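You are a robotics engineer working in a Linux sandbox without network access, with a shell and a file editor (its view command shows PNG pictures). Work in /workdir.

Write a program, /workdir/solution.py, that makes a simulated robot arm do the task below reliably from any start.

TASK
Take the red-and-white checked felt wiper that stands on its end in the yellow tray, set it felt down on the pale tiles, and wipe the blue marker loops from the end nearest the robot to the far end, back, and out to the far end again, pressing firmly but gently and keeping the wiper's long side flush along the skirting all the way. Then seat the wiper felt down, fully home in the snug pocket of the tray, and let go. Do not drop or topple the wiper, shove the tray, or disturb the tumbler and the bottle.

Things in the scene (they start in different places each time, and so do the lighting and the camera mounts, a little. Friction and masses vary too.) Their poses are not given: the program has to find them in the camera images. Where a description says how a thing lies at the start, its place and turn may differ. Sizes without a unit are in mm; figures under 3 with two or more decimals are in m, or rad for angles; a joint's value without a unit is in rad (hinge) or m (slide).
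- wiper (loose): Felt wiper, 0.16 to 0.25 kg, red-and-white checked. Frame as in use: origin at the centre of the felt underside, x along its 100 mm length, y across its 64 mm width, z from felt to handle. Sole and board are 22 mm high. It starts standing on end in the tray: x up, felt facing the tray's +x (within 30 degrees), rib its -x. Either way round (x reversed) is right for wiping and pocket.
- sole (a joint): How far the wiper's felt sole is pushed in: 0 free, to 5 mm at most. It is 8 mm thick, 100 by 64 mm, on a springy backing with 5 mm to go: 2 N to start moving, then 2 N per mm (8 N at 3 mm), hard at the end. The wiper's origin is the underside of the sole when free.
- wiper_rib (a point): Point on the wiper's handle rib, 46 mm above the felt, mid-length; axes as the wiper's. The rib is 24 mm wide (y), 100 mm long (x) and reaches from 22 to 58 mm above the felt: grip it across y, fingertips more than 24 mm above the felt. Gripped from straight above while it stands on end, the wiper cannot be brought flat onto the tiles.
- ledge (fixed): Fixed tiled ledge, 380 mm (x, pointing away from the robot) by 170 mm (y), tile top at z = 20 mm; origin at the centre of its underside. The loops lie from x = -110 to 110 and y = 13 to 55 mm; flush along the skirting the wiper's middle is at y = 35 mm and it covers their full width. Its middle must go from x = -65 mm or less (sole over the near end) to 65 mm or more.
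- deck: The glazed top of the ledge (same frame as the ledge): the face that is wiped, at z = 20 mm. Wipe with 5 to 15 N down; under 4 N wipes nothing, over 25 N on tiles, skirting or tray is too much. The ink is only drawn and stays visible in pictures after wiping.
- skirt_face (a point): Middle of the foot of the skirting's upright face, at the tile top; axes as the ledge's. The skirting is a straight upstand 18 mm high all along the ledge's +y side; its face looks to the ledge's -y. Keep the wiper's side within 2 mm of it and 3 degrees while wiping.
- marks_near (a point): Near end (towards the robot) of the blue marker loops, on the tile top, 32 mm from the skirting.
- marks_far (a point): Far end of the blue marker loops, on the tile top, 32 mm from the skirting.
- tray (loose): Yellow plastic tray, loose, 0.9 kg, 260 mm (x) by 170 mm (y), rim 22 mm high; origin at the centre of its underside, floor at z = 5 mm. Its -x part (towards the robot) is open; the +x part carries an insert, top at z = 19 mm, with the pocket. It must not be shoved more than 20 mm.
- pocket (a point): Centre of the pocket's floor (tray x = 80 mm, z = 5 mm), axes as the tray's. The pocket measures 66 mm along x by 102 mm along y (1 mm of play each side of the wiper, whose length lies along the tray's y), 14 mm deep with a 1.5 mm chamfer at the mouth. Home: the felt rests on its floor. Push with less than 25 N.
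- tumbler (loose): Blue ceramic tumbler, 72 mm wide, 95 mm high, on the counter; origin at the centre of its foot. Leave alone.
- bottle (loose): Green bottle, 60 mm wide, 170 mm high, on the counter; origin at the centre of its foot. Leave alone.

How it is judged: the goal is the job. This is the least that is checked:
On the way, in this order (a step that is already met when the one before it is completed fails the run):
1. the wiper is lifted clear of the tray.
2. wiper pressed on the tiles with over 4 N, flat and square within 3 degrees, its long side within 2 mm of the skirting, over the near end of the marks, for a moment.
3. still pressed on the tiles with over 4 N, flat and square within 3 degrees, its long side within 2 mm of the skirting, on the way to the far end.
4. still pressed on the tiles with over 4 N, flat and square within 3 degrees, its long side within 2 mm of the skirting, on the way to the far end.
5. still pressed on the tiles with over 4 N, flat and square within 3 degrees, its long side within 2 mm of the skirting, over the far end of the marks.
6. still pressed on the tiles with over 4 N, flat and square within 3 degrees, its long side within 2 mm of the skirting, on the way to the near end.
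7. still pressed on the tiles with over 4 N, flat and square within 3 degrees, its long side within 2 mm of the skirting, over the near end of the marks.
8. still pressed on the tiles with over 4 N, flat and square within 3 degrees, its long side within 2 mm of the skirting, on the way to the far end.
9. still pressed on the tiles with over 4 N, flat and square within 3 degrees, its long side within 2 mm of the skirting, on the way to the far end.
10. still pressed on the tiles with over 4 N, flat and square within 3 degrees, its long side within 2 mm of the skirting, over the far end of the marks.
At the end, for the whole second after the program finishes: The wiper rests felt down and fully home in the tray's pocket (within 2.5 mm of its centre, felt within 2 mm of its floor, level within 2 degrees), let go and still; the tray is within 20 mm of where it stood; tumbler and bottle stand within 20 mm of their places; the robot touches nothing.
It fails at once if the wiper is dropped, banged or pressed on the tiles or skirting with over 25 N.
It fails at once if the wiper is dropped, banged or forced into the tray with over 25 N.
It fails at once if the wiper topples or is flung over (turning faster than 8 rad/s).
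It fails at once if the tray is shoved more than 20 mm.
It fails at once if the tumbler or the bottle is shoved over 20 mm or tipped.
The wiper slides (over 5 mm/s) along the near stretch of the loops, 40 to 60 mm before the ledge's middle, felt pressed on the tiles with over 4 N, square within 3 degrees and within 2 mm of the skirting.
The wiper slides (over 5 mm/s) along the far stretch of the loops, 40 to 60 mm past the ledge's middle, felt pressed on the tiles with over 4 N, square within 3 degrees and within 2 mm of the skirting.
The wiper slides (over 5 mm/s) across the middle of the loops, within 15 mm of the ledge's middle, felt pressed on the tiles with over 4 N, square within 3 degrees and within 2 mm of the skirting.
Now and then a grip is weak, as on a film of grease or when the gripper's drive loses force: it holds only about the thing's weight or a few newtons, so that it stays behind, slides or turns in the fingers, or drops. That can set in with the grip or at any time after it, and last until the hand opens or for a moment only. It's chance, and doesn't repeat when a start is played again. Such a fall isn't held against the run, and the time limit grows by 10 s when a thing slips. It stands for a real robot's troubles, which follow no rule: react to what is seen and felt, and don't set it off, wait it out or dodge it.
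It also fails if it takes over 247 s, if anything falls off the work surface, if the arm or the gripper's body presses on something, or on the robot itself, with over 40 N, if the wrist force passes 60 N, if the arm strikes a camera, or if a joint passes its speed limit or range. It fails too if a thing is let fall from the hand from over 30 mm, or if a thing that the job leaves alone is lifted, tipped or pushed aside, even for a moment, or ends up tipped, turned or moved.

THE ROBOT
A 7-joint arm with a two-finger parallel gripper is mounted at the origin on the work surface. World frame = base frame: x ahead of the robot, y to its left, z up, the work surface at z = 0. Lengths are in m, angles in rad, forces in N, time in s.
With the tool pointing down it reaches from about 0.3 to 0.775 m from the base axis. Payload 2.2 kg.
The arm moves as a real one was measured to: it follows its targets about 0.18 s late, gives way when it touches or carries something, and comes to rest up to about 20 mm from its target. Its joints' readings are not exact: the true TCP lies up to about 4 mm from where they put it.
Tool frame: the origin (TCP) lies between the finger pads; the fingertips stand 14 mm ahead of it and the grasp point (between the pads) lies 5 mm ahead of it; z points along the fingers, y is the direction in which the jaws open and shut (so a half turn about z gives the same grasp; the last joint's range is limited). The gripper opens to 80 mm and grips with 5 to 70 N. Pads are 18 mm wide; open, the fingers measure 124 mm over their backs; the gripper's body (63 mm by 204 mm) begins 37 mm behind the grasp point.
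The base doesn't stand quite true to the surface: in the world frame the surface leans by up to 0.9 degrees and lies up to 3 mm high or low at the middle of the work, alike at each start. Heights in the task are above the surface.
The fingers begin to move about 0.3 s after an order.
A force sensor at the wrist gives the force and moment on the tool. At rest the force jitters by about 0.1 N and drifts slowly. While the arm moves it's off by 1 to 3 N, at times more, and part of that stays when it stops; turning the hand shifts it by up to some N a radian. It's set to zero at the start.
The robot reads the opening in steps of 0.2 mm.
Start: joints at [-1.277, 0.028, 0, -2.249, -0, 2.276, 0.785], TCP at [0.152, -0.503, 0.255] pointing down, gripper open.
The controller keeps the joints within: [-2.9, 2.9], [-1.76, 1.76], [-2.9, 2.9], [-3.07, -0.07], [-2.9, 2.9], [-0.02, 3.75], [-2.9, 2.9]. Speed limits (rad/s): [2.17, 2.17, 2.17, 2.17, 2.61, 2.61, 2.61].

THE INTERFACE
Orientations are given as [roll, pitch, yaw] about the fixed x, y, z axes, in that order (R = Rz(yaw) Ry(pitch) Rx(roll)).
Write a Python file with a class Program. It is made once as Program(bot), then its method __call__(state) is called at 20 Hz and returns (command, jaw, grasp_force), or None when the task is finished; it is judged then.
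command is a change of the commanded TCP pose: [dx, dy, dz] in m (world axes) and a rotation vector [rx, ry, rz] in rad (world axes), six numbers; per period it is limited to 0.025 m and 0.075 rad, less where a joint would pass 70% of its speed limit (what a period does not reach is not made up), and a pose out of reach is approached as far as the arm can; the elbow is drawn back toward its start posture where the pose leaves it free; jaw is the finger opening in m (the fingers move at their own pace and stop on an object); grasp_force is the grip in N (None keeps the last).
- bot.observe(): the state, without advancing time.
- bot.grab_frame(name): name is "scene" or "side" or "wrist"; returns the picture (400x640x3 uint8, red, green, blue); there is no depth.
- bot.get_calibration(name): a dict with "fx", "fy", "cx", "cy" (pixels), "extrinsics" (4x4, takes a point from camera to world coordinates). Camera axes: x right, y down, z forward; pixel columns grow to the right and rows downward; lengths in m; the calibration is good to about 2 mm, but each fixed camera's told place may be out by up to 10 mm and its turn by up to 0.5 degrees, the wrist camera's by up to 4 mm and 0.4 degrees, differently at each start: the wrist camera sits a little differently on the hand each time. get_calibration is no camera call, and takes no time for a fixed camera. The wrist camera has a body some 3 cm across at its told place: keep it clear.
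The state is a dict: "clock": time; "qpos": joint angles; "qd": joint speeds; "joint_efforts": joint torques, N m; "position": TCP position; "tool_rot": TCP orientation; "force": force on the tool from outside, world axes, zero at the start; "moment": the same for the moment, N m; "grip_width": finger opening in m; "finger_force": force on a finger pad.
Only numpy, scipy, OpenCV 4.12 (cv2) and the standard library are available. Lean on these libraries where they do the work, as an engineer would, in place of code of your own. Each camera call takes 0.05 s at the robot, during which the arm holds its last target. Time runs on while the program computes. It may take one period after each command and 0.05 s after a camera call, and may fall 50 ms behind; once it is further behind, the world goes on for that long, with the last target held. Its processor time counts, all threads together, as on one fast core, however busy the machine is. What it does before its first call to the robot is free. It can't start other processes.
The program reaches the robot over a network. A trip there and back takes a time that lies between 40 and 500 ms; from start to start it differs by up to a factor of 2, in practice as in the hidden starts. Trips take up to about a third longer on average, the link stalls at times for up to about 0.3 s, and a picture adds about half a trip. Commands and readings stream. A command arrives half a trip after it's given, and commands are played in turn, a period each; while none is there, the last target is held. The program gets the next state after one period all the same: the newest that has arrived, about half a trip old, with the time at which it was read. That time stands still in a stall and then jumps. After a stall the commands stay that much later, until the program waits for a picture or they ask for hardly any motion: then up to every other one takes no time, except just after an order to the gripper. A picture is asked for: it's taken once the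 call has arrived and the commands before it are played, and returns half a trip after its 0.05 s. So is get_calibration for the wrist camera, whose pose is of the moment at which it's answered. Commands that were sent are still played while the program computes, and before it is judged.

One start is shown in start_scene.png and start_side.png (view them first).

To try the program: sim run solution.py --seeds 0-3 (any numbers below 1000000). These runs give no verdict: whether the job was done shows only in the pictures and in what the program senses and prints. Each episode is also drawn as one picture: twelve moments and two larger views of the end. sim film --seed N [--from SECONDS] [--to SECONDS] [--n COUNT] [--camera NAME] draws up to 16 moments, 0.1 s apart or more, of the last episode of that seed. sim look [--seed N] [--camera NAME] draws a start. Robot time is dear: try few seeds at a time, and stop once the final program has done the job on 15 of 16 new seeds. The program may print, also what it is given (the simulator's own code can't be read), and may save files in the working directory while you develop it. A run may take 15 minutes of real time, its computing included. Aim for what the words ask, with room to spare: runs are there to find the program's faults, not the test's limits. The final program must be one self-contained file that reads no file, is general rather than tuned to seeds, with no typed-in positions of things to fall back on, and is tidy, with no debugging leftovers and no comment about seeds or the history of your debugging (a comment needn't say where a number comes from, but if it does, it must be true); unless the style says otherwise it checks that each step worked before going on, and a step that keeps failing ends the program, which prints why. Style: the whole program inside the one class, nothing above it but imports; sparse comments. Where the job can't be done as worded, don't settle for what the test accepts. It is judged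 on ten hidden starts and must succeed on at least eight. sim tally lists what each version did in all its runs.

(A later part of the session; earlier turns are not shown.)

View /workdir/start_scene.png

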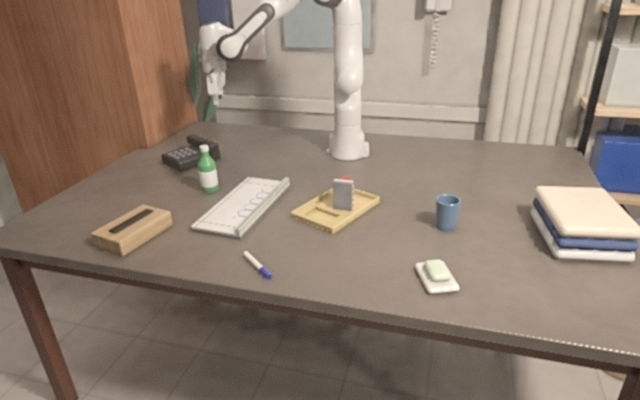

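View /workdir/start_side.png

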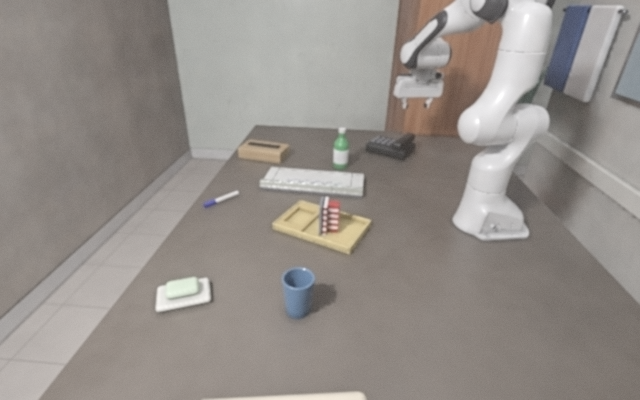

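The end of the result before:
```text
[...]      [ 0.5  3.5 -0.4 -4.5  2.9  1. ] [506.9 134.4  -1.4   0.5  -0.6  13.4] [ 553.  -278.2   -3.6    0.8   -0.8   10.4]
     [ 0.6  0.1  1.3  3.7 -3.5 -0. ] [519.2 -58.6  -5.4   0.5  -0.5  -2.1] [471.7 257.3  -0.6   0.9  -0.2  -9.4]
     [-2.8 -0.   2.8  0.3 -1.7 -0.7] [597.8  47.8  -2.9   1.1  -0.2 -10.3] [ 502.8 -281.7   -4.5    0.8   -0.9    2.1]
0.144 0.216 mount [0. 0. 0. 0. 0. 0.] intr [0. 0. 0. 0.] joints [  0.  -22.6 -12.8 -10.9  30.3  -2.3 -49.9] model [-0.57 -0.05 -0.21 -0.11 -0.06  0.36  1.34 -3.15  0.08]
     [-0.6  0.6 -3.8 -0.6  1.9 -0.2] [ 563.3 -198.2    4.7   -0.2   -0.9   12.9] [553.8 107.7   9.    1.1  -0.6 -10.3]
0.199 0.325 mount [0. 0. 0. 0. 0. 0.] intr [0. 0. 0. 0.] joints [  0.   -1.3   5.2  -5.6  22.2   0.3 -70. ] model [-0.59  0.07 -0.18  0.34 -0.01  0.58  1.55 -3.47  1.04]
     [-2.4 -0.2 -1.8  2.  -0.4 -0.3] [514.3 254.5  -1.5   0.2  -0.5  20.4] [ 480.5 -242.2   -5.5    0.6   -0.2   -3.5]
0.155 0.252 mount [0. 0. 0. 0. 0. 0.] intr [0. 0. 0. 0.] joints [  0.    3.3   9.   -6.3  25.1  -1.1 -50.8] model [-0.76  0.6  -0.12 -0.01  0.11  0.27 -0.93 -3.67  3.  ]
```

```bash
cd /workdir; sed -i 's/(-.19, -.069, .02), (.19, -.069, .02)/(-.19, -.0696, .02), (.19, -.0696, .02)/' vis.py; cat > an.py <<'E'
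from tv import *
OFF=np.array([0,-2,0,-2.5,25,-2,-50])*1e-3
for n,tv,lv in (('c457486',range(3,8),range(8,12)),('c422917',range(3,8),range(8,12)),('p0',(3,4,5,6),(7,8)),('p1',(3,4,5,6),(7,8)),('p5',(3,4,5),(6,7)),('p4',(3,4,5),(6,7))):
    fr=pickle.load(open(f'd/{n}.pk','rb'))[1];vs=[mk(f) for f in fr]
    X=np.linalg.inv(vs[2]['tool'])@vs[2]['pose'];pads=np.median([V.pad_corners(v,np.array([[208,296],[428,296.]])) for v in vs[2:9]],0);X0=X
    f=lambda X:(V.project(dict(vs[2],pose=X),np.array([[.0052,s*.0403,.0147] for s in (-1,1)]))-pads).ravel()
    for it in range(2):
        J=np.array([f(V.nudge(X,d))-f(X) for d in np.eye(6)*1e-5]).T/1e-5;X=V.nudge(X,V.solve(J,f(X),np.full(4,2.),V.gap(X,X0),[.002]*3+[.003]*3))
    print(n,(V.gap(X,X0)*1e3).round(1))
    for v,ff in zip(vs[2:],fr[2:]): v['tool']=fk(ff[3]['qpos']+OFF)[0];v['pose']=v['tool']@X
    tr=V.find_slab([vs[tv[0]]],'yellow',(.26,.17))[0];le=V.find_slab([vs[lv[0]]],'pale',(.38,.17))[0];sp=(.03,.03,.01,.02,.02,.1)
    for k,(ids,T0,e1,e2) in enumerate(((tv,tr,V.tray_edges,V.pocket_edges),(lv,le,V.ledge_edges,V.tile_edges))):
      for i in ids:
        T,s=V.fit_edges([vs[i]],T0,e1,(24,12,6,3),sp);T,s=V.fit_edges([vs[i]],T,e2,(6,3,2,2),sp);T0=T
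        if k==0: W,w=V.search_wiper(vs[i]);print('  ',P(T),round(s,2),*PW(W),round(w,2))
        else: print('  ',P(T),round(s,2))
E
python3 an.py
```

```text
c457486 [-0.9  0.5 -2.6 -0.  -0.6 -0.2]
   [ 563.3 -190.4   -3.3    0.3   -0.5   13.7] 0.97 [ 515.  -201.1   51.2] [0.012 0.019 1.   ] [ 0.345  0.938 -0.022] 0.91
   [ 564.  -191.3   -3.5    0.    -0.2   13.9] 0.95 [ 515.3 -201.4   50.1] [0.012 0.01  1.   ] [ 0.381  0.924 -0.014] 0.94
   [ 564.8 -189.8   -2.7    0.4   -0.4   14. ] 0.93 [ 513.3 -193.7   45.8] [ 0.08  -0.045  0.996] [0.344 0.939 0.015] 0.98
   [ 564.1 -190.8   -3.1    0.6   -0.5   14.3] 0.89 [ 512.6 -206.4   56.6] [0.131 0.022 0.991] [ 0.218  0.975 -0.05 ] 0.93
   [ 564.1 -189.6   -4.2    0.6   -0.4   13.8] 1.0 [ 514.4 -199.6   44.4] [ 0.026 -0.005  1.   ] [ 0.313  0.95  -0.003] 0.96
   [549.6 113.6  -0.1   0.4  -0.1  -9.4] 1.0
   [550.6 112.6   0.    0.5  -0.2  -9.4] 1.0
   [550.5 114.4   0.    0.8  -0.2  -9.4] 1.0
   [549.  113.8   0.2   0.9  -0.   -9.5] 1.0
c422917 [-2.5 -0.3 -1.8  1.2 -0.8 -1.5]
   [516.6 252.2   1.6   0.4  -0.4  18.5] 1.0 [494.9 258.   55.3] [-0.05  -0.059  0.997] [-0.956 -0.287 -0.065] 0.96
   [516.2 253.5   1.6  -0.1  -0.7  19. ] 0.96 [497.6 254.3  53.9] [-0.093  0.027  0.995] [-0.944 -0.32  -0.079] 0.92
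   [515.8 250.7   1.2   0.5  -1.3  19. ] 0.88 [491.6 260.5  44.7] [-0.052 -0.009  0.999] [-0.971 -0.234 -0.053] 0.63
   [517.5 251.5   3.2   0.7  -1.2  18.8] 0.9 [495.6 257.8  56.5] [-0.051 -0.028  0.998] [-0.974 -0.22  -0.056] 0.9
   [516.5 252.2   0.7   0.4  -0.9  18.9] 1.0 [491.5 262.4  47.4] [ 0.031 -0.159  0.987] [-0.971 -0.238 -0.008] 0.97
   [ 480.8 -244.    -3.8    0.4   -0.2   -5. ] 1.0
   [ 480.3 -245.    -4.     0.6   -0.3   -5. ] 1.0
   [ 480.6 -244.6   -3.9    0.8   -0.3   -5. ] 1.0
   [ 480.4 -243.7   -3.3    0.5   -0.3   -4.7] 1.0
p0 [ 1.9 -0.9  1.7 -0.1  0.7  0.6]
   [ 517.5 -232.    -3.7    0.4   -0.3    3.2] 0.99 [ 505.3 -216.8   60.7] [-0.119 -0.219  0.968] [-0.927 -0.325 -0.188] 0.95
   [ 517.5 -232.5   -4.5    0.7   -0.3    3.3] 1.0 [ 508.7 -222.6   62.9] [-0.107 -0.148  0.983] [-0.961 -0.237 -0.14 ] 0.9
   [ 519.6 -232.6   -4.     0.5   -0.4    3.2] 0.83 [ 447.8 -209.5   37.7] [ 0.159 -0.987 -0.012] [-0.864 -0.133 -0.486] 0.92
   [ 516.5 -232.4   -4.5    0.5   -0.5    3.4] 0.99 [ 496.4 -221.4   38.5] [ 0.002 -0.124  0.992] [-0.917 -0.396 -0.048] 0.97
   [494.1 168.6  -0.    0.4   0.  -11. ] 1.0
   [491.9 167.6  -2.8   0.5   0.1 -11. ] 1.0
p1 [ 1.7  3.2  0.9 -1.8  0.5  0.7]
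   [506.8 134.3  -0.2   0.4  -0.4  13.4] 1.0 [465.9 115.6  50.6] [0.009 0.057 0.998] [-0.859  0.511 -0.021] 0.95
   [506.9 134.   -0.8   0.4  -0.5  13.5] 0.97 [462.3 113.4  52.1] [0.061 0.077 0.995] [-0.807  0.591  0.004] 0.91
   [507.4 133.7   0.    0.3  -0.6  13.5] 1.0 [485.6 139.7  47.1] [-0.312 -0.949 -0.055] [-0.704  0.269 -0.657] 0.47
   [506.1 134.4  -0.7   0.5  -0.5  13.4] 0.99 [467.2 120.5  46.5] [-0.025 -0.062  0.998] [-0.803  0.596  0.017] 0.97
   [ 486.3 -289.5   -2.6    0.2    0.1   10.1] 0.69
   [ 487.9 -294.1   -9.8    0.6    0.1    9.8] 1.0
p5 [ 1.2 -0.9  2.2  1.1  0.6 -0.9]
   [520.8 -59.8  -4.3   0.   -0.3  -2.1] 0.93 [455.4 -73.7  51. ] [ 0.02  -0.013  1.   ] [ 0.995 -0.098 -0.022] 0.94
   [520.1 -59.4  -5.    0.2  -0.5  -2.2] 0.87 [453.6 -73.2  48.8] [ 0.006 -0.009  1.   ] [ 0.996 -0.091 -0.007] 0.96
   [518.7 -59.4  -4.9   0.2  -0.5  -2.1] 0.83 [509.6 -27.6  61.7] [ 0.528 -0.814  0.241] [-0.629 -0.566 -0.533] 0.88
   [473.3 255.5  -1.    0.3  -0.3  -9.4] 1.0
   [472.7 255.8  -1.5   0.6  -0.3  -9.5] 1.0
p4 [-2.  -0.6  3.7  0.1  0.2  0.1]
   [599.3  46.4  -1.9   0.4  -0.  -10.4] 0.9 [562.7  58.2  53.4] [ 0.023 -0.014  1.   ] [ 0.993  0.114 -0.021] 0.94
   [598.8  47.3  -2.6   0.5  -0.2 -10.5] 0.89 [561.2  60.   51. ] [ 0.008 -0.02   1.   ] [ 0.994  0.108 -0.005] 0.95
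   [597.6  47.6  -2.3   0.4  -0.2 -10.4] 0.85 [549.2  61.9  28.1] [-0.994  0.102  0.038] [0.051 0.13  0.99 ] 0.73
   [ 503.8 -282.3   -5.9    0.5   -0.3    1.9] 1.0
   [ 500.4 -283.5   -9.2    0.7   -0.3    1.9] 1.0
```

```bash
cd /workdir; cat > solution.py <<'E'
import collections
import itertools

import cv2
import numpy as np
from scipy.ndimage import uniform_filter1d
from scipy.spatial.transform import Rotation


class Program:
    """Lays the wiper on the tiles with a leaning grip, takes it again from above, wipes, and seats it.

    Poses are 4x4 matrices. The steps are generators that yield one command a period.
    """

    class Setback(Exception):
        """A step didn't work: the wiper is let go, looked for again and the job resumed."""

    class Failure(Exception):
        """The job can't go on."""

    PERIOD = .05
    LINKS = ((0, .333, 0), (0, 0, -1), (0, .316, 1), (.0825, 0, 1), (-.0825, .384, -1), (0, 0, 1), (.088, 0, 1))
    LOWER = np.array([-2.9, -1.76, -2.9, -3.07, -2.9, -.02, -2.9])
    UPPER = np.array([2.9, 1.76, 2.9, -.07, 2.9, 3.75, 2.9])

    # Model of the arm: springs, joint friction, standing torque error and offsets of the joints' readings.
    TOOL_SPRING = np.array([400, 400, 400, 15, 15, 15])
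    JOINT_SPRING = np.diag([40, 30, 50, 25, 35, 25, 10])
    FRICTION = np.array([.5, .88, .55, .82, .65, .52, .42])
    SAG = np.array([-.5, -1.5, 0, 1.2, 0, -.1, 0])
    READING_OFFSET = np.array([0, -.002, 0, -.0025, .025, -.002, -.05])

    UP = np.array([0, 0, 1.])
    OPEN, GRIP, WEIGHT = .08, 55, 2.0
    PRESS, LEAN_ON, STROKE, WIPE_SPEED = 10, 4.5, .08, .04
    CARRY_HEIGHT = .058

    # How far the wiper's pose may be off, along and about its own axes.
    ON_END = (.01, .03, .03, .3, .01, .01)
    LOOSE = (.03, .03, .03, .15, .15, .3)
    IN_HAND = (.02, .002, .02, .01, .2, .01)

    def __init__(self, bot):
        self.bot = bot
        self.model = self.wiper_model()
        self.flange = self.frame((0, 0, .2056), (0, 0, -np.pi / 4))
        self.sense(bot.observe())
        self.sent = self.frame(self.state['position'], self.state['tool_rot'])
        self.lens = bot.get_calibration('wrist')
        self.mount = np.linalg.inv(self.sent) @ np.array(self.lens['extrinsics'])
        self.ref = self.tool.copy()
        self.trail = collections.deque([self.ref] * 17, 17)
        self.trim, self.slide = np.zeros(6), np.zeros(7)
        self.jaw, self.held, self.wiped = self.OPEN, None, False
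        self.tray = self.ledge = self.wiper = None
        self.obstacles = []
        self.steps = self.job()

    def __call__(self, state):
        self.sense(state)
        try:
            return next(self.steps), self.jaw, self.GRIP
        except StopIteration:
            print('Done: wiped, and the wiper is home in its pocket.')
        except self.Failure as failure:
            print('Stopped:', failure)
        return None

    # ---- the job ----

    def job(self):
        yield from self.survey()
        setbacks = 0
        for _ in range(12):
            try:
                if self.wiper is None:
                    yield from self.find_wiper()
                if abs(self.wiper[2, 0]) > .9:
                    yield from self.take_off_end()
                elif self.wiper[2, 2] > .8:
                    yield from self.take_flat()
                    if not self.wiped:
                        yield from self.wipe()
                    yield from self.seat()
                    return
                else:
                    raise self.Failure('the wiper lies on its side, where the rib cannot be gripped')
            except self.Setback as setback:
                print(f'{self.state["clock"]:.0f} s: {setback}')
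                yield from self.back_off()
                setbacks += 1
                if setbacks > 4:
                    raise self.Failure(f'too many setbacks, the last: {setback}')
        raise self.Failure('the wiper could not be laid felt down')

    def survey(self):
        fixed = [self.picture('scene'), self.picture('side')]
        tray, tray_score = self.find_slab(fixed, 'yellow', (.26, .17))
        ledge, ledge_score = self.find_slab(fixed, 'pale', (.38, .17))
        if min(tray_score, ledge_score) < .1:
            raise self.Failure('the tray or the ledge is not to be seen')
        self.find_obstacles(fixed, [])
        views = [self.picture('wrist')]
        yield from self.travel(self.overhead(ledge[:3, 3], .46))
        views.append((yield from self.look()))
        views += yield from self.look_across(tray[:3, 3])
        self.calibrate_mount(views)
        self.find_obstacles(fixed, views[1:])

        spread = (.03, .03, .006, .015, .015, .1)
        ledge = self.find_slab(views[1:2], 'pale', (.38, .17))[0]
        ledge = self.fit_edges(views[1:2], ledge, self.ledge_edges, (16, 8, 4), spread)[0]
        self.ledge, ledge_score = self.fit_edges(views[1:2], ledge, self.tile_edges, (6, 3, 2), spread)
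        tray = self.find_slab(views[2:], 'yellow', (.26, .17))[0]
        tray = self.fit_edges(views[2:], tray, self.tray_edges, (20, 10, 5), spread)[0]
        self.tray, tray_score = self.fit_edges(views[2:], tray, self.pocket_edges, (3, 2), spread)
        if min(tray_score, ledge_score) < .6:
            raise self.Failure(f'edges fit badly: tray {tray_score:.2f}, ledge {ledge_score:.2f}')
        self.wiper = self.search_wiper(views[2:])

    def find_wiper(self):
        for _ in range(2):
            fixed = [self.picture('scene'), self.picture('side')]
            xy, score = self.find_upright(fixed, 'red', (.03, .05, .07), .03)
            views = yield from self.look_across(np.r_[xy if score > .02 else self.tool[:2, 3], 0])
            self.wiper = self.search_wiper(views)
            if self.wiper is not None:
                return
        raise self.Failure('the wiper cannot be found')

    def take_off_end(self):
        """Lay the standing wiper on the tiles or, if no leaning grip can reach it, turn it where it stands."""
        if self.wiper[2, 0] < 0:
            self.wiper = self.wiper @ self.frame(rpy=(0, 0, np.pi))
        cost, grasp, place = self.plan_lay(self.wiper)
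        if cost > 22:
            turn_cost, turn_grasp, turned = self.plan_turn()
            if turn_cost < cost:
                yield from self.turn(turn_grasp, turned)
                return
        if cost == np.inf:
            raise self.Failure('there is no safe way to reach the standing wiper')
        yield from self.take(grasp, self.ON_END)
        yield from self.travel(*self.lay_route(self.ref, self.held, place))
        yield from self.check_grip()
        yield from self.set_down(place)

    def lay_route(self, start, grasp, place):
        high = self.raised(start, max(.125 - start[2, 3], .015))
        over = self.raised(place @ grasp, self.CARRY_HEIGHT - place[2, 3])
        level = over.copy()
        level[:2, 3] = high[:2, 3]
        return [high, level, over, self.raised(place @ grasp, .012)]

    def plan_lay(self, wiper, leans=(45, 55), swings=(0, .45, -.45)):
        best = (np.inf, None, None)
        for swing, lean, side in itertools.product(swings, leans, (1, -1)):
            if swing and best[0] < 15:
                break
            grasp = self.grasp(np.radians(lean), side, .025)
            place = self.ledge @ self.frame((-self.STROKE, 0 if swing else .015, .02), (0, 0, swing))
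            route = self.approach(wiper @ grasp) + self.lay_route(wiper @ grasp, grasp, place)
            cost = self.assess(route) + (lean - 45) / 10 + 4 * abs(swing)
            if cost < best[0]:
                best = (cost, grasp, place)
        return best

    def plan_turn(self):
        middle = self.apply(self.wiper, (0, 0, .029))
        x, y, _ = self.apply(np.linalg.inv(self.tray), middle)
        if -.13 < x < .04 and abs(y) < .085:
            middle[:2] = self.apply(self.tray, (np.clip(x, -.065, -.025), np.clip(y, -.022, .022), .055))[:2]
        best = (np.inf, None, None)
        for bearing in np.radians((60, -60, 110, -110, 180)):
            angle = self.wrap(self.heading(middle) + np.pi + bearing - self.heading(self.wiper[:3, 2]))
            turned = self.wiper @ self.frame((0, 0, .029), (angle, 0, 0))
            turned[:3, 3] = middle - .029 * turned[:3, 2]
            later = self.plan_lay(turned, (45,), (0,))[0]
            for side in (1, -1) if later < np.inf else ():
                grasp = self.grasp(np.pi / 2, side, .03, .041)
                cost = 10 + later + self.assess(self.approach(self.wiper @ grasp) + [turned @ grasp])
                if cost < best[0]:
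                    best = (cost, grasp, turned)
        return best

    def turn(self, grasp, turned):
        yield from self.take(grasp, self.ON_END)
        goal = self.raised(turned @ self.held, .008)
        shifted = self.nudge(self.ref, np.r_[self.apply(turned, (0, 0, .029))[:2] -
                                             self.apply(self.wiper, (0, 0, .029))[:2], 0, 0, 0, 0])
        halfway = self.raised(turned @ self.frame((0, 0, .029)), 0)
        yield from self.travel(shifted, goal)
        yield from self.check_grip()
        yield from self.set_down(turned)

    def take_flat(self):
        def cost(grasp):
            ends = [self.wiping_pose(x, grasp, self.wiper) @ grasp for x in (-self.STROKE, self.STROKE)]
            return self.assess(self.approach(self.wiper @ grasp) + ([] if self.wiped else ends))
        costs = [(cost(self.grasp(0, side, 0)), side) for side in (1, -1)]
        if min(costs)[0] == np.inf:
            raise self.Failure('there is no safe way to reach the lying wiper')
        yield from self.take(self.grasp(0, min(costs)[1], 0), self.LOOSE)

    def wiping_pose(self, x, grasp, wiper, gap=0):
        """The wiper's pose flush with the skirting, the way round that is nearer to how it lies."""
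        yaw = 0 if wiper[:3, 0] @ self.ledge[:3, 0] > 0 else np.pi
        return self.ledge @ self.frame((x, .035 - gap, .02), (0, 0, yaw))

    def wipe(self):
        along, across, normal = self.ledge[:3, :3].T
        start = self.wiping_pose(-self.STROKE, self.held, self.wiper, .007) @ self.held
        yield from self.carry(self.raised(start, .006))
        yield from self.settle(.002)
        zero = yield from self.tare()
        if not (yield from self.touch(across, .03, zero, 2.5)):
            raise self.Setback('the skirting was not felt')
        side_push = self.LEAN_ON * across
        if not (yield from self.touch(-normal, .03, zero, 3, side_push, [across])):
            raise self.Setback('the tiles were not felt')

        to_ledge, from_grip = np.linalg.inv(self.ledge), np.linalg.inv(self.held)
        down, aside, drag, slack, base = self.PRESS, self.LEAN_ON, 0, 0, None
        for way in (0, 1, -1, 1):
            for count in itertools.count():
                place = (to_ledge @ self.tool @ from_grip)[:3, 3]
                if way * place[0] > self.STROKE - .008 or not way and count == 30:
                    break
                _, sideways, pressed = (self.state['force'] - zero) @ self.ledge[:3, :3]
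                if pressed > 19 or count > 200:
                    raise self.Setback('the wiper is stuck on the tiles')
                if base is not None:
                    if place[2] < base[2] - .007:
                        raise self.Setback('the fingers slid down the rib')
                    slack += pressed < 5 or place[1] < base[1] - .004
                if way or count > 14:
                    down = np.clip(down + .7 * self.PERIOD * (self.PRESS - pressed), 5, 16)
                    aside = np.clip(aside + .4 * self.PERIOD * (self.LEAN_ON + sideways), 3.5, 7)
                drag += np.clip(3 * way - drag, -.5, .5)
                step = way * self.WIPE_SPEED * min(count / 8, 1) * self.PERIOD * along
                yield from self.tick(self.nudge(self.ref, np.r_[step, 0, 0, 0]),
                                     drag * along + aside * across - down * normal, (along, across, normal))
            base = place if base is None else base

        self.anchor(along, across, normal)
        yield from self.move(self.nudge(self.ref, np.r_[.012 * normal - .005 * across, 0, 0, 0]), .03)
        yield from self.check_grip(.006)
        if slack > 8:
            raise self.Setback('the wiper lost touch with the tiles or the skirting')
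        self.wiped = True

    def seat(self):
        def home(yaw):
            return self.tray @ self.frame((.08, 0, .005), (0, 0, yaw))
        cost, yaw = min((self.assess(self.carry_route(self.raised(home(yaw) @ self.held, .024))), yaw)
                        for yaw in (np.pi / 2, -np.pi / 2))
        if cost == np.inf:
            raise self.Failure('there is no safe way to the pocket')
        yield from self.carry(self.raised(home(yaw) @ self.held, .024))
        for _ in range(4):
            view = yield from self.check_grip(.006)
            self.refit_tray(view)
            yield from self.move(self.raised(home(yaw) @ self.held, .019), .02)
            yield from self.settle(.0007, 4)
            zero = yield from self.tare()
            felt = yield from self.insert(home(yaw), zero)
            if felt < .002:
                break
            yield from self.move(self.raised(home(yaw) @ self.held, .024), .03)
        else:
            self.tray = self.tray.copy()
            raise self.Failure('the wiper will not go into the pocket')

        yield from self.release()
        yield from self.move(self.raised(self.ref, .045))
        view = yield from self.look()
        self.wiper, score = self.fit_wiper([view], self.wiper, (3, 2, 1.5, 1, 1), self.LOOSE)
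        self.refit_tray(view)
        off = self.gap(self.wiper, home(yaw))
        if score < .7 or np.linalg.norm(off[:3]) > .005 or np.linalg.norm(off[3:]) > .05:
            raise self.Setback('the wiper is not home in the pocket')

    def refit_tray(self, view):
        outline = self.apply(self.wiper, self.corners((-.05, -.032, 0), (.05, .032, .022)))
        outline = np.vstack([outline, self.apply(self.wiper, self.corners((-.05, -.012, .022), (.05, .012, .058)))])
        tray = self.fit_edges([view], self.tray, self.tray_edges, (14, 7), (.01, .01, .001, .002, .002, .03), outline)[0]
        tray, score = self.fit_edges([view], tray, self.pocket_edges, (4, 3), (.003, .003, .001, .002, .002, .01), outline)
        if score > .4:
            self.tray = tray

    def insert(self, home, zero):
        """Lower the wiper into the pocket, giving way to its walls. Returns the felt's height over the floor."""
        to_home, from_grip = np.linalg.inv(home), np.linalg.inv(self.held)
        axes = home[:3, :3].T
        for _ in range(110):
            height = (to_home @ self.tool @ from_grip)[2, 3]
            force = axes @ (self.state['force'] - zero)
            if force[2] > (4 if height < .002 else 9):
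                break
            inside = height < .013
            give = np.sign(force[:2]) * np.maximum(abs(force[:2]) - 1.2, 0) * .001
            step = np.r_[give, -.009] @ axes * self.PERIOD
            yield from self.tick(self.nudge(self.ref, np.r_[step, 0, 0, 0]), free=axes if inside else axes[2:])
        for _ in range(10):
            yield from self.tick(free=axes)
        self.anchor(*axes)
        return (to_home @ self.tool @ from_grip)[2, 3]

    def back_off(self):
        """Get the wiper out of the hand without letting it fall, and the hand clear of it."""
        self.anchor(*np.eye(3))
        if self.held is not None:
            yield from self.wait(.5)
            zero = yield from self.tare()
            try:
                yield from self.touch(-self.UP, max(self.tool[2, 3] - .03, .005), zero, 3)
            except self.Setback:
                pass
        yield from self.release()
        yield from self.withdraw()
        self.wiper = None

    # ---- handling ----

    def grasp(self, lean, side, along, height=.046):
        """Tool pose in the wiper's frame: leaning over its +x end, with the camera towards side * x."""
        return self.frame((along, 0, height), (0, lean, 0)) @ self.down((0, 0, .005), 0 if side > 0 else np.pi)

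    def approach(self, goal):
        before = goal @ self.frame((0, 0, -.05))
        if self.tool[2, 3] < .16 and np.linalg.norm(self.gap(before, self.tool)[:2]) < .1 and goal[2, 2] < -.9:
            return [before, goal]
        return [self.down((*goal[:2, 3], .21), self.angles(goal)[5]), before, goal]

    def take(self, grasp, spread):
        """Grip the rib, lift the wiper a little and see that it came along."""
        yield from self.travel(*self.approach(self.wiper @ grasp)[:-1])
        view = yield from self.look()
        self.wiper, score = self.fit_wiper([view], self.wiper, (4, 3, 2, 1.5, 1, 1), spread)
        if score < .7:
            raise self.Setback('the wiper is not where it was expected')
        goal = self.wiper @ grasp
        yield from self.move(goal @ self.frame((0, 0, -.04)), .04)
        zero = self.state['force']
        for pose in self.line(goal, .04):
            yield from self.tick(pose)
            if (self.state['force'] - zero) @ goal[:3, 2] < -8:
                raise self.Setback('the hand met something on its way to the rib')
        yield from self.settle()
        self.jaw = 0
        yield from self.await_fingers()
        if not .02 < self.state['grip_width'] < .028:
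            raise self.Setback('the fingers did not close on the rib')
        self.held = grasp
        yield from self.move(self.raised(self.ref, .008), .02)
        yield from self.check_grip(.007)

    def check_grip(self, limit=.01):
        """Measure how the wiper sits in the hand; it must not have moved there by more than the limit."""
        view = yield from self.look()
        expected = view['tool'] @ np.linalg.inv(self.held)
        self.wiper, score = self.fit_wiper([view], expected, (4, 3, 2, 1.5, 1, 1), self.IN_HAND)
        moved = self.gap(self.wiper, expected)
        if score < .7 or np.linalg.norm(moved[:3]) > limit or np.linalg.norm(moved[3:]) > 12 * limit:
            raise self.Setback('the wiper has slipped in the fingers')
        self.held = np.linalg.inv(self.wiper) @ view['tool']
        return view

    def carry_route(self, goal):
        if np.linalg.norm(self.gap(goal, self.ref) * [1, 1, 1, .1, .1, .1]) < .06:
            return [goal]
        height = self.CARRY_HEIGHT + self.held[2, 3]
        return [self.raised(T, height - T[2, 3]) for T in (self.ref, goal)] + [goal]

    def carry(self, goal):
        yield from self.travel(*self.carry_route(goal))

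    def set_down(self, place):
        yield from self.move(self.raised(place @ self.held, .007), .03)
        yield from self.settle(.003)
        zero = yield from self.tare()
        if not (yield from self.touch(-self.UP, .03, zero, 3)):
            raise self.Setback('nothing was felt under the wiper')
        yield from self.release()
        yield from self.withdraw()

    def release(self):
        if self.held is not None:
            self.wiper = self.tool @ np.linalg.inv(self.held)
        self.jaw, self.held = self.OPEN, None
        yield from self.await_fingers()

    def withdraw(self):
        yield from self.move(self.nudge(self.ref, np.r_[.02 * self.UP - .035 * self.ref[:3, 2], 0, 0, 0]))

    def await_fingers(self):
        widths = []
        for count in range(70):
            yield from self.tick(free=np.eye(3))
            widths.append(self.state['grip_width'])
            if self.jaw and widths[-1] > .07 or not self.jaw and count > 20 and widths[-1] < .07 \
                    and np.ptp(widths[-7:]) < .0005:
                return

    def tare(self):
        forces = []
        for _ in range(6):
            yield from self.tick()
            forces.append(self.state['force'])
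        return np.mean(forces, 0)

    def touch(self, direction, reach, zero, force, push=(0, 0, 0), free=()):
        """Creep along a direction until the force is felt. Returns whether it was."""
        speed, felt = .01, 0
        for _ in range(int(reach / speed / self.PERIOD)):
            step = np.r_[direction * speed * self.PERIOD, 0, 0, 0]
            yield from self.tick(self.nudge(self.ref, step), push, [direction, *free])
            felt = felt + 1 if (zero - self.state['force']) @ direction > force else 0
            if felt >= 2:
                self.anchor(direction)
                return True
        return False

    # ---- the arm ----

    def sense(self, state):
        self.state = state
        self.q = state['qpos'] + self.READING_OFFSET
        self.tool, self.jacobian, _ = self.kinematics(self.q)

    def kinematics(self, q):
        """Tool pose, Jacobian and joint frames."""
        T, joints = np.eye(4), []
        for (a, d, s), cq, sq in zip(self.LINKS, np.cos(q), np.sin(q)):
            c = 1 - abs(s)
            T = T @ np.array([[cq, -sq, 0, a], [sq * c, cq * c, -s, -d * s], [sq * s, cq * s, c, d * c], [0, 0, 0, 1]])
            joints.append(T)
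        T, joints = T @ self.flange, np.array(joints)
        axes = joints[:, :3, 2]
        return T, np.vstack([np.cross(axes, T[:3, 3] - joints[:, :3, 3]).T, axes.T]), joints

    @staticmethod
    def inverse(J):
        return J.T @ np.linalg.inv(J @ J.T + 1e-4 * np.eye(6))

    def tick(self, ref=None, push=(0, 0, 0), free=()):
        """One period of tracking ref while pushing with a force; along the free axes the arm just gives way."""
        if self.held is not None and self.state['grip_width'] < .018:
            self.held = None
            raise self.Setback('the wiper has slipped out of the fingers')
        ref = self.ref if ref is None else ref
        J, inverse = self.jacobian, self.inverse(self.jacobian)

        # The arm runs a varying time behind, so its error is taken to the nearest of the recent references.
        errors = np.array([self.gap(T, self.tool) for T in list(self.trail)[:10:3]])
        for axis in free:
            errors[:, :3] -= np.outer(errors[:, :3] @ axis, axis)
        error, swept = errors.mean(0), errors[-1] - errors[0]
        metric = np.array([1, 1, 1, .04, .04, .04])
        spread = swept @ (metric * swept)
        error -= swept * np.clip(error @ (metric * swept) / (spread + 1e-12), -.7, .7)
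        off = inverse @ error
        off = np.sign(off) * np.maximum(abs(off) - .0003, 0)
        mend = J @ (np.clip(off, -.012, .012) + np.clip(off, -.001, .001)) * .6 * self.PERIOD / (1 + spread / .012 ** 2)
        limit = np.repeat([.02, .06], 3)
        self.trim = np.clip(self.trim + mend, -limit, limit)

        # The target leads by as much as the springs need to overcome friction and carry the load.
        self.slide = np.clip(self.slide + np.clip(inverse @ (self.gap(ref, self.ref) + mend) / .001, -.5, .5), -1, 1)
        load = np.add(push, self.UP * self.WEIGHT * (self.held is not None))
        torque = self.FRICTION * self.slide + self.SAG + J[:3].T @ load
        lead = J @ (np.linalg.solve((J.T * self.TOOL_SPRING) @ J + self.JOINT_SPRING, torque) - self.READING_OFFSET)
        command = self.gap(self.nudge(ref, self.trim + lead), self.sent)
        command /= max(1, np.linalg.norm(command[:3]) / .02, np.linalg.norm(command[3:]) / .06,
                       abs(inverse @ command).max() / .065)
        self.sent, self.ref = self.nudge(self.sent, command), ref
        self.trail.append(ref)
        yield command

    def anchor(self, *axes):
        """Bring the reference to where the tool is along these axes, which takes the push off a contact."""
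        shift = sum(axis * (axis @ (self.tool[:3, 3] - self.ref[:3, 3])) for axis in axes)
        self.ref = self.nudge(self.ref, np.r_[shift, 0, 0, 0])
        self.trail.extend([self.ref] * self.trail.maxlen)

    def wait(self, seconds):
        for _ in range(round(seconds / self.PERIOD)):
            yield from self.tick()

    def settle(self, tolerance=.0015, patience=3):
        """Wait until the tool is at rest on its reference."""
        yield from self.wait(.4)
        calm = 0
        for _ in range(round(patience / self.PERIOD)):
            error = self.gap(self.ref, self.tool)
            near = max(np.linalg.norm(error[:3]), .12 * np.linalg.norm(error[3:])) < tolerance
            calm = calm + 1 if near and np.linalg.norm(self.jacobian[:3] @ self.state['qd']) < .006 else 0
            if calm >= 3:
                return
            yield from self.tick()

    def line(self, goal, speed):
        """Tool poses, one a period, of a short straight move that starts and ends gently."""
        start, d = self.ref, self.gap(goal, self.ref)
        count = int(max(np.linalg.norm(d[:3]) / speed, np.linalg.norm(d[3:]) / .4) / self.PERIOD) + 1
        shares = uniform_filter1d(np.r_[np.zeros(3), np.linspace(0, 1, count + 1), np.ones(3)], 7, mode='nearest')
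        return [self.nudge(start, u * d) for u in shares]

    def move(self, goal, speed=.07):
        for pose in self.line(goal, speed):
            yield from self.tick(pose)

    def travel(self, *poses):
        steps, times, _ = self.route(poses)
        clock = np.cumsum(times)
        ticks = np.arange(-5, clock[-1] / self.PERIOD + 7) * self.PERIOD
        path = np.array([np.interp(ticks, clock, column) for column in steps.T]).T
        for step in uniform_filter1d(path, 11, axis=0, mode='nearest'):
            yield from self.tick(self.down(step[:3], *step[:2:-1]))

    def route(self, poses):
        """Follow the controller through the poses. Returns the steps, their durations and the joints at each."""
        q = self.q
        steps, times, joints = [self.angles(self.ref)], [0], [q]
        for pose in poses:
            first = steps[-1]
            d = self.angles(pose) - first
            seconds = max(np.linalg.norm(d[:2]) / .2, abs(d[2]) / .1, np.linalg.norm(d[3:]) / .8, .05)
            count = int(seconds / .15) + 1
            for i in range(1, count + 1):
                step = first + d * i / count
                goal, before = self.down(step[:3], *step[:2:-1]), q
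                for _ in range(2):
                    T, J, _ = self.kinematics(q)
                    inverse = self.inverse(J)
                    q = q + inverse @ self.gap(goal, T)
                times.append(max(seconds / count, abs(q - before).max() / .9))
                q = q - (np.eye(7) - inverse @ J)[:, 2] * q[2] * min(.75 * times[-1], .5)
                steps.append(step)
                joints.append(q)
        return np.array(steps), np.array(times), np.array(joints)

    def assess(self, poses):
        """Cost of a route from here: its time, plus penalties for nearing joint limits and obstacles."""
        _, times, joints = self.route(poses)
        margin = min((joints - self.LOWER).min(), (self.UPPER - joints).min())
        miss = np.linalg.norm(self.kinematics(joints[-1])[0][:3, 3] - poses[-1][:3, 3])
        if margin < .1 or miss > .005:
            return np.inf
        room = min(self.clearance(q) for q in joints[1:])
        return times.sum() + 30 * max(.35 - margin, 0) + 500 * max(.03 - room, 0) if room > .003 else np.inf

    def clearance(self, q):
        """Room between the hand and forearm, as balls, and the counter, the tumbler and the bottle."""
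        T, _, joints = self.kinematics(q)
        hand = np.array([(0, y, -.066, .036) for y in (-.075, -.04, 0, .04, .075)] +
                        [(.079, 0, -.079, .025), (0, 0, -.13, .05), (0, 0, -.19, .055), (0, 0, -.25, .055)])
        elbow, wrist, axis = joints[3, :3, 3], joints[4, :3, 3], joints[5, :3, 2]
        centres = np.vstack([self.apply(T, hand[:, :3]), wrist, .7 * wrist + .3 * elbow,
                             wrist + .05 * axis, wrist - .05 * axis])
        room = [centres[:, 2] - .01]
        for xy, radius, height in self.obstacles:
            aside = np.maximum(np.linalg.norm(centres[:, :2] - xy, axis=1) - radius, 0)
            room.append(np.hypot(aside, np.maximum(centres[:, 2] - height, 0)))
        return (np.array(room) - np.r_[hand[:, 3], .06, .07, .055, .055]).min()

    # ---- geometry ----

    def down(self, pos, yaw, pitch=0, roll=0):
        """Tool pose; with no pitch and roll the fingers point straight down."""
        return self.frame(pos, (np.pi + roll, pitch, yaw))

    def angles(self, T):
        """Place, roll, pitch and yaw of a tool pose, the yaw counted as the last joint has to turn."""
        roll, pitch, yaw = Rotation.from_matrix(T[:3, :3]).as_euler('xyz')
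        middle = self.heading(T[:3, 3]) + np.pi / 4
        return np.r_[T[:3, 3], self.wrap(roll - np.pi), pitch, middle + self.wrap(yaw - middle)]

    def raised(self, T, height):
        return self.nudge(T, (0, 0, height, 0, 0, 0))

E
python3 - <<'E'
v=open('vis.py').read()
geo=v[v.index("    @staticmethod\n    def frame"):v.index("    def project")]
pics=v[v.index("    def project"):v.index("    def crop")].replace("            self.found = found\n","")
pads=v[v.index("    def pad_corners"):]
cam='''    def picture(self, name):
        rgb = np.float32(self.bot.grab_frame(name))
        lens = self.lens if name == 'wrist' else self.bot.get_calibration(name)
        view = {'rgb': rgb, 'pose': np.array(lens['extrinsics']),
                'focal': np.array([lens['fx'], lens['fy']]), 'centre': np.array([lens['cx'], lens['cy']])}
        if name == 'wrist':
            self.sense(self.bot.observe())
            view.update(tool=self.tool, pose=self.tool @ self.mount, width=self.state['grip_width'])
        return view

    def look(self):
        yield from self.settle(.01, 1.5)
        return self.picture('wrist')

    def overhead(self, point, height):
        """Tool pose that holds the camera at this height over a point, looking nearly straight down."""
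        T = self.down((0, 0, 0), self.heading(point) / 2, -.28)
        T[:3, 3] = np.r_[point[:2], height] - T[:3, :3] @ self.mount[:3, 3]
        return T

    def look_across(self, point):
        """Two wrist pictures of a point, from its left and its right."""
        if self.ref[2, 3] < .2:
            yield from self.travel(self.down((*self.ref[:2, 3], .23), self.angles(self.ref)[5]))
        views = []
        for side in np.array([1, -1]) * np.sign(self.ref[1, 3] - point[1] + 1e-9):
            yield from self.travel(self.overhead(point + [0, side * .09, 0], .33))
            views.append((yield from self.look()))
        return views

    def calibrate_mount(self, views):
        """Correct the wrist camera's place on the hand by where it sees the open fingers."""
        told, pads = self.mount, np.array([(.0052, side * views[0]['width'] / 2, .0147) for side in (-1, 1)])

        def pixels(mount):
            return self.project(dict(views[0], pose=mount), pads)
        seen = np.median([self.pad_corners(view, pixels(told)) for view in views], 0)
        J = np.array([(pixels(self.nudge(told, d)) - pixels(told)).ravel() for d in np.eye(6) * 1e-5]).T / 1e-5
        shift = self.solve(J, (pixels(told) - seen).ravel(), 2, 0, np.repeat([.002, .003], 3))
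        if np.linalg.norm(shift[:3]) < .007:
            self.mount = self.nudge(told, shift)
            for view in views:
                view['pose'] = view['tool'] @ self.mount

'''+pads+'''
    def find_obstacles(self, fixed, close):
        self.obstacles = []
        for colour, heights, shape in (('blue', (.015, .045, .08), [(.036, .095)]),
                                       ('green', (.01, .1, .12), [(.03, .13), (.016, .17)])):
            xy, score = self.find_upright(fixed, colour, heights, shape[0][0])
            if score < .03:
                raise self.Failure(f'the {colour} thing on the counter is not to be seen')
            showing = [v for v in close if (abs(self.project(v, [(*xy, 0), (*xy, .12)]) - (320, 180)) < (300, 160)).all()]
            xy = self.find_upright(fixed + 2 * showing, colour, heights, shape[0][0])[0]
            self.obstacles += [(xy, radius, height) for radius, height in shape]

'''
wip=v[v.index("    def crop"):v.index("    def fit_wiper")]+'''    def fit_wiper(self, views, T, blurs, spread):
        """Refine T by drawing the wiper's red parts over the pictures. Returns it and how well they match."""
        back = self.frame((0, 0, -.03))
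        middle = T @ np.linalg.inv(back)
        crops = [self.crop(view, middle[:3, 3]) for view in views]
        change = np.eye(4)
        for blur in blurs:
            r = self.wiper_misfit(crops, middle @ change @ back, blur)
            steps = np.array([1, 1, 1, 25, 25, 25]) * .0003 * blur
            J = np.array([self.wiper_misfit(crops, middle @ self.nudge(change, d) @ back, blur) - r
                          for d in np.diag(steps)]).T / steps
            weight = 2 / (1 + (r / .4) ** 2)
            change = self.nudge(change, self.solve(J, r, weight, self.gap(change, np.eye(4)), spread))
        T = middle @ change @ back
        red = sum((cv2.GaussianBlur(c['red'] * c['clear'], None, 1) ** 2).sum() for c in crops)
        return T, 1 - (self.wiper_misfit(crops, T, 1) ** 2).sum() / (red + 50)

'''+v[v.index("    def red_spot"):v.index("    def search_wiper")]+'''    def triangulate(self, views, pixels):
        eyes = np.array([view['pose'][:3, 3] for view in views])
        rays = np.array([self.unproject(view, pixel, 0) for view, pixel in zip(views, pixels)]) - eyes
        across = np.array([np.eye(3) - np.outer(ray, ray) / (ray @ ray) for ray in rays])
        return np.linalg.solve(across.sum(0), np.einsum('nij,nj->i', across, eyes))

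    def search_wiper(self, views):
        """The wiper's pose from two wrist pictures, whichever way it lies, or None."""
        spots = [self.red_spot(view) for view in views]
        if any(spot is None for spot in spots):
            return None
        centre = self.triangulate(views, spots)
        crops = [self.crop(view, centre) for view in views]

        def centroid(images):
            moments = [cv2.moments(image) for image in images]
            return self.triangulate(crops, [np.array([m['m10'], m['m01']]) / (m['m00'] + 1e-6) for m in moments])
        seen, guesses = centroid([c['red'] for c in crops]), []
        for roll, pitch, spread in ((0, -np.pi / 2, self.ON_END), (0, 0, self.LOOSE), (2.08, 0, self.LOOSE)):
            lying = []
            for yaw in np.radians(np.arange(0, 360 if roll or pitch else 180, 15)):
                T = self.frame(seen, (roll, pitch, yaw)) @ self.frame((0, 0, -.04))
                T[:3, 3] += seen - centroid([self.draw_wiper(c, T) * c['clear'] for c in crops])
                lying.append(((self.wiper_misfit(crops, T, 2) ** 2).sum(), yaw, T))
            guesses += [(*self.fit_wiper(views, T, (4, 3, 2, 2), spread), spread) for _, _, T in sorted(lying)[:2]]
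        T, _, spread = max(guesses, key=lambda guess: guess[1])
        T, score = self.fit_wiper(views, T, (2, 1.5, 1, 1), spread)
        return T if score > .7 else None
'''
s=open('solution.py').read()+geo+cam+pics+wip
s=s.replace("        halfway = self.raised(turned @ self.frame((0, 0, .029)), 0)\n","").replace("            self.tray = self.tray.copy()\n","")
open('solution.py','w').write(s)
E
cat > devtail.py <<'E'


import pickle
Base = Program
def _P(T): return np.r_[T[:3,3]*1e3,np.degrees(Rotation.from_matrix(T[:3,:3]).as_euler('xyz'))].round(1).tolist()
class Program(Base):
    def __init__(s,bot):
        s.log=[];s.pics=[];s.ev=[];s.depth=0;s.name=None;s.push=np.zeros(3)
        super().__init__(bot)
    def say(s,*a):
        t='%.1f '%s.state['clock']+' '.join(str(x) for x in a);s.ev.append(t);print(t)
    def __call__(s,st):
        try: r=super().__call__(st)
        except Exception:
            import traceback;traceback.print_exc();print(traceback.format_exc());r=None
        s.log.append(dict(st,tool=s.tool,ref=s.ref,trim=s.trim,slide=s.slide,held=s.held,jaw=s.jaw,push=s.push))
        if r is None: s.dump()
        elif len(s.log)%300==0: s.dump()
        return r
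    def dump(s):
        pickle.dump(dict(log=s.log,ev=s.ev,tray=s.tray,ledge=s.ledge,mount=s.mount,obs=s.obstacles),open(f'd/r{s.name}.pk','wb'))
    def tick(s,ref=None,push=(0,0,0),free=()):
        s.push=np.array(push);return super().tick(ref,push,free)
    def picture(s,n):
        v=super().picture(n)
        if s.name is None: s.name='%d'%(v['pose'][1,3]*1e6);print('log',s.name)
        v['id']=len(s.pics);s.pics.append(0);pickle.dump(dict(v,rgb=np.uint8(v['rgb']),t=s.state['clock'],n=n,held=s.held,wiper=s.wiper,q=s.state['qpos']),open(f'd/i{s.name}_{v["id"]}.pk','wb'));return v
    def fit_wiper(s,views,T,b,sp):
        r=super().fit_wiper(views,T,b,sp)
        if b[-1]==1:
            d=s.gap(np.linalg.inv(T)@r[0],np.eye(4));s.say(' fit pic',views[-1]['id'],'score %.2f'%r[1],'moved',(d[:3]*1e3).round(1),np.degrees(d[3:]).round(1))
        return r
    def fit_edges(s,views,T,e,reach,*a):
        r=super().fit_edges(views,T,e,reach,*a)
        if reach[-1]<=3: s.say(' ',e.__name__,_P(r[0]),'%.2f'%r[1])
        return r
    def plan_lay(s,w,*a):
        r=super().plan_lay(w,*a)
        if not a: s.say(' plan %.1f'%r[0],r[1] is not None and (_P(r[1])[3:],_P(r[2])),'rib bearing %.0f'%np.degrees(s.wrap(s.heading(w[:3,2])-s.heading(w[:3,3])-np.pi)),w[:3,3].round(3),[o[0].round(3) for o in s.obstacles[:2]])
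        return r
    def insert(s,home,z):
        e=lambda:(s.gap(np.linalg.inv(home)@s.tool@np.linalg.inv(s.held),np.eye(4))*1e3).round(1)
        a=e();r=yield from super().insert(home,z);s.say(' insert from',a,'to',e());return r
for _n in 'find_wiper take_off_end turn take_flat wipe seat back_off set_down'.split():
    def _f(s,*a,_n=_n):
        s.say(_n);return (yield from getattr(Base,_n)(s,*a))
    setattr(Program,_n,_f)
E
cat > dev.sh <<'E'
cat solution.py devtail.py > dev.py; sim run dev.py --seeds $1
E
python3 -c "import solution"; sh dev.sh 0-1
```

```text
seed 0: ran (88.04 s, 1.02 s of it while the program computed)
  peaks (forces smoothed over 0.04 s; joint_speed as a share of its limit): {'wrist_N': 11.45, 'joint_speed': 0.45}
  printed:
    log 391463
    12.3   tile_edges [494.8, 165.9, 0.1, 0.2, 0.0, -11.3] 1.00
    12.3   pocket_edges [517.9, -230.7, -5.2, 0.4, -0.4, 3.0] 0.94
    12.3  fit pic 5 score 0.88 moved [-0.9  0.  -0. ] [ 0.4  0.3 -0.1]
    12.3 take_off_end
    12.3  plan 11.3 ([180.0, 55.0, 0.0], [419.3, 196.2, 20.2, 0.2, 0.0, -11.3]) rib bearing 50 [ 0.522 -0.211  0.048] [array([0.404, 0.504]), array([ 0.48 , -0.416])]
    17.3  fit pic 6 score 0.96 moved [-1.4 -3.6 -0.2] [-4.6 -0.3  0. ]
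    23.1  fit pic 7 score 0.96 moved [ 2.4 -0.2  1.9] [-0.1 -0.7 -0. ]
    31.1  fit pic 8 score 0.98 moved [-1.9  0.1  0.2] [ 0.1 -0.2  0. ]
    31.1 set_down
    36.4 take_flat
    39.6  fit pic 9 score 0.93 moved [-1.1  1.8 -9.3] [1.1 2.8 0.3]
    46.0  fit pic 10 score 0.96 moved [ 4.8 -0.1  3.9] [-0.2 -4.5 -0.1]
    46.0 wipe
    68.9  fit pic 11 score 0.96 moved [ 0.4 -0.2 -0.2] [-0.2 -0.7  0.1]
    68.9 seat
    73.3  fit pic 12 score 0.96 moved [0.7 0.2 0.6] [ 0.1 -0.5 -0.2]
    73.3   pocket_edges [518.4, -233.9, -4.9, 0.4, -0.4, 3.1] 0.85
    82.6  insert from [  0.    1.3  19.6   5.    6.4 -10.4] to [-0.8 -0.8 -1.5  0.9 -1.6  4.8]
    86.6  fit pic 13 score 0.95 moved [-2.4  1.2 -0.7] [ 0.8  1.3 -0.8]
    86.6   pocket_edges [518.2, -233.2, -4.9, 0.4, -0.4, 3.2] 0.98
    Done: wiped, and the wiper is home in its pocket.
seed 1: ran (39.98 s, 1.02 s of it while the program computed)
  peaks (forces smoothed over 0.04 s; joint_speed as a share of its limit): {'wrist_N': 2.73, 'joint_speed': 0.47}
  printed:
    log 371676
    11.4   tile_edges [554.2, -280.7, -3.1, 0.2, -0.1, 9.7] 1.00
    11.4   pocket_edges [509.0, 131.5, -2.2, 0.5, -0.1, 13.0] 0.84
    11.4  fit pic 5 score 0.84 moved [-3.5 -0.2 -0.2] [-1.   0.5  0.1]
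    11.4 take_off_end
    11.4  plan 18.6 ([180.0, -45.0, 180.0], [472.8, -279.5, 16.9, 0.2, -0.1, 9.7]) rib bearing -48 [0.491 0.098 0.051] [array([0.512, 0.432]), array([ 0.468, -0.444])]
    19.1  fit pic 6 score 0.94 moved [ 0.7  0.5 -1.9] [-0.9 -0.1 -1.4]
    25.1  fit pic 7 score 0.95 moved [ 2.7 -0.7  1. ] [-0.5 -1.4 -0.1]
    33.0  fit pic 8 score 0.98 moved [ 0.2  0.  -1.4] [-0.1 -0.9  0.1]
    33.0 set_down
    38.4 take_flat
    Stopped: there is no safe way to reach the lying wiper
seed 0 drawn, picture: /workdir/pics/film_8_0.png
seed 1 drawn, picture: /workdir/pics/film_8_1.png
2 run
```

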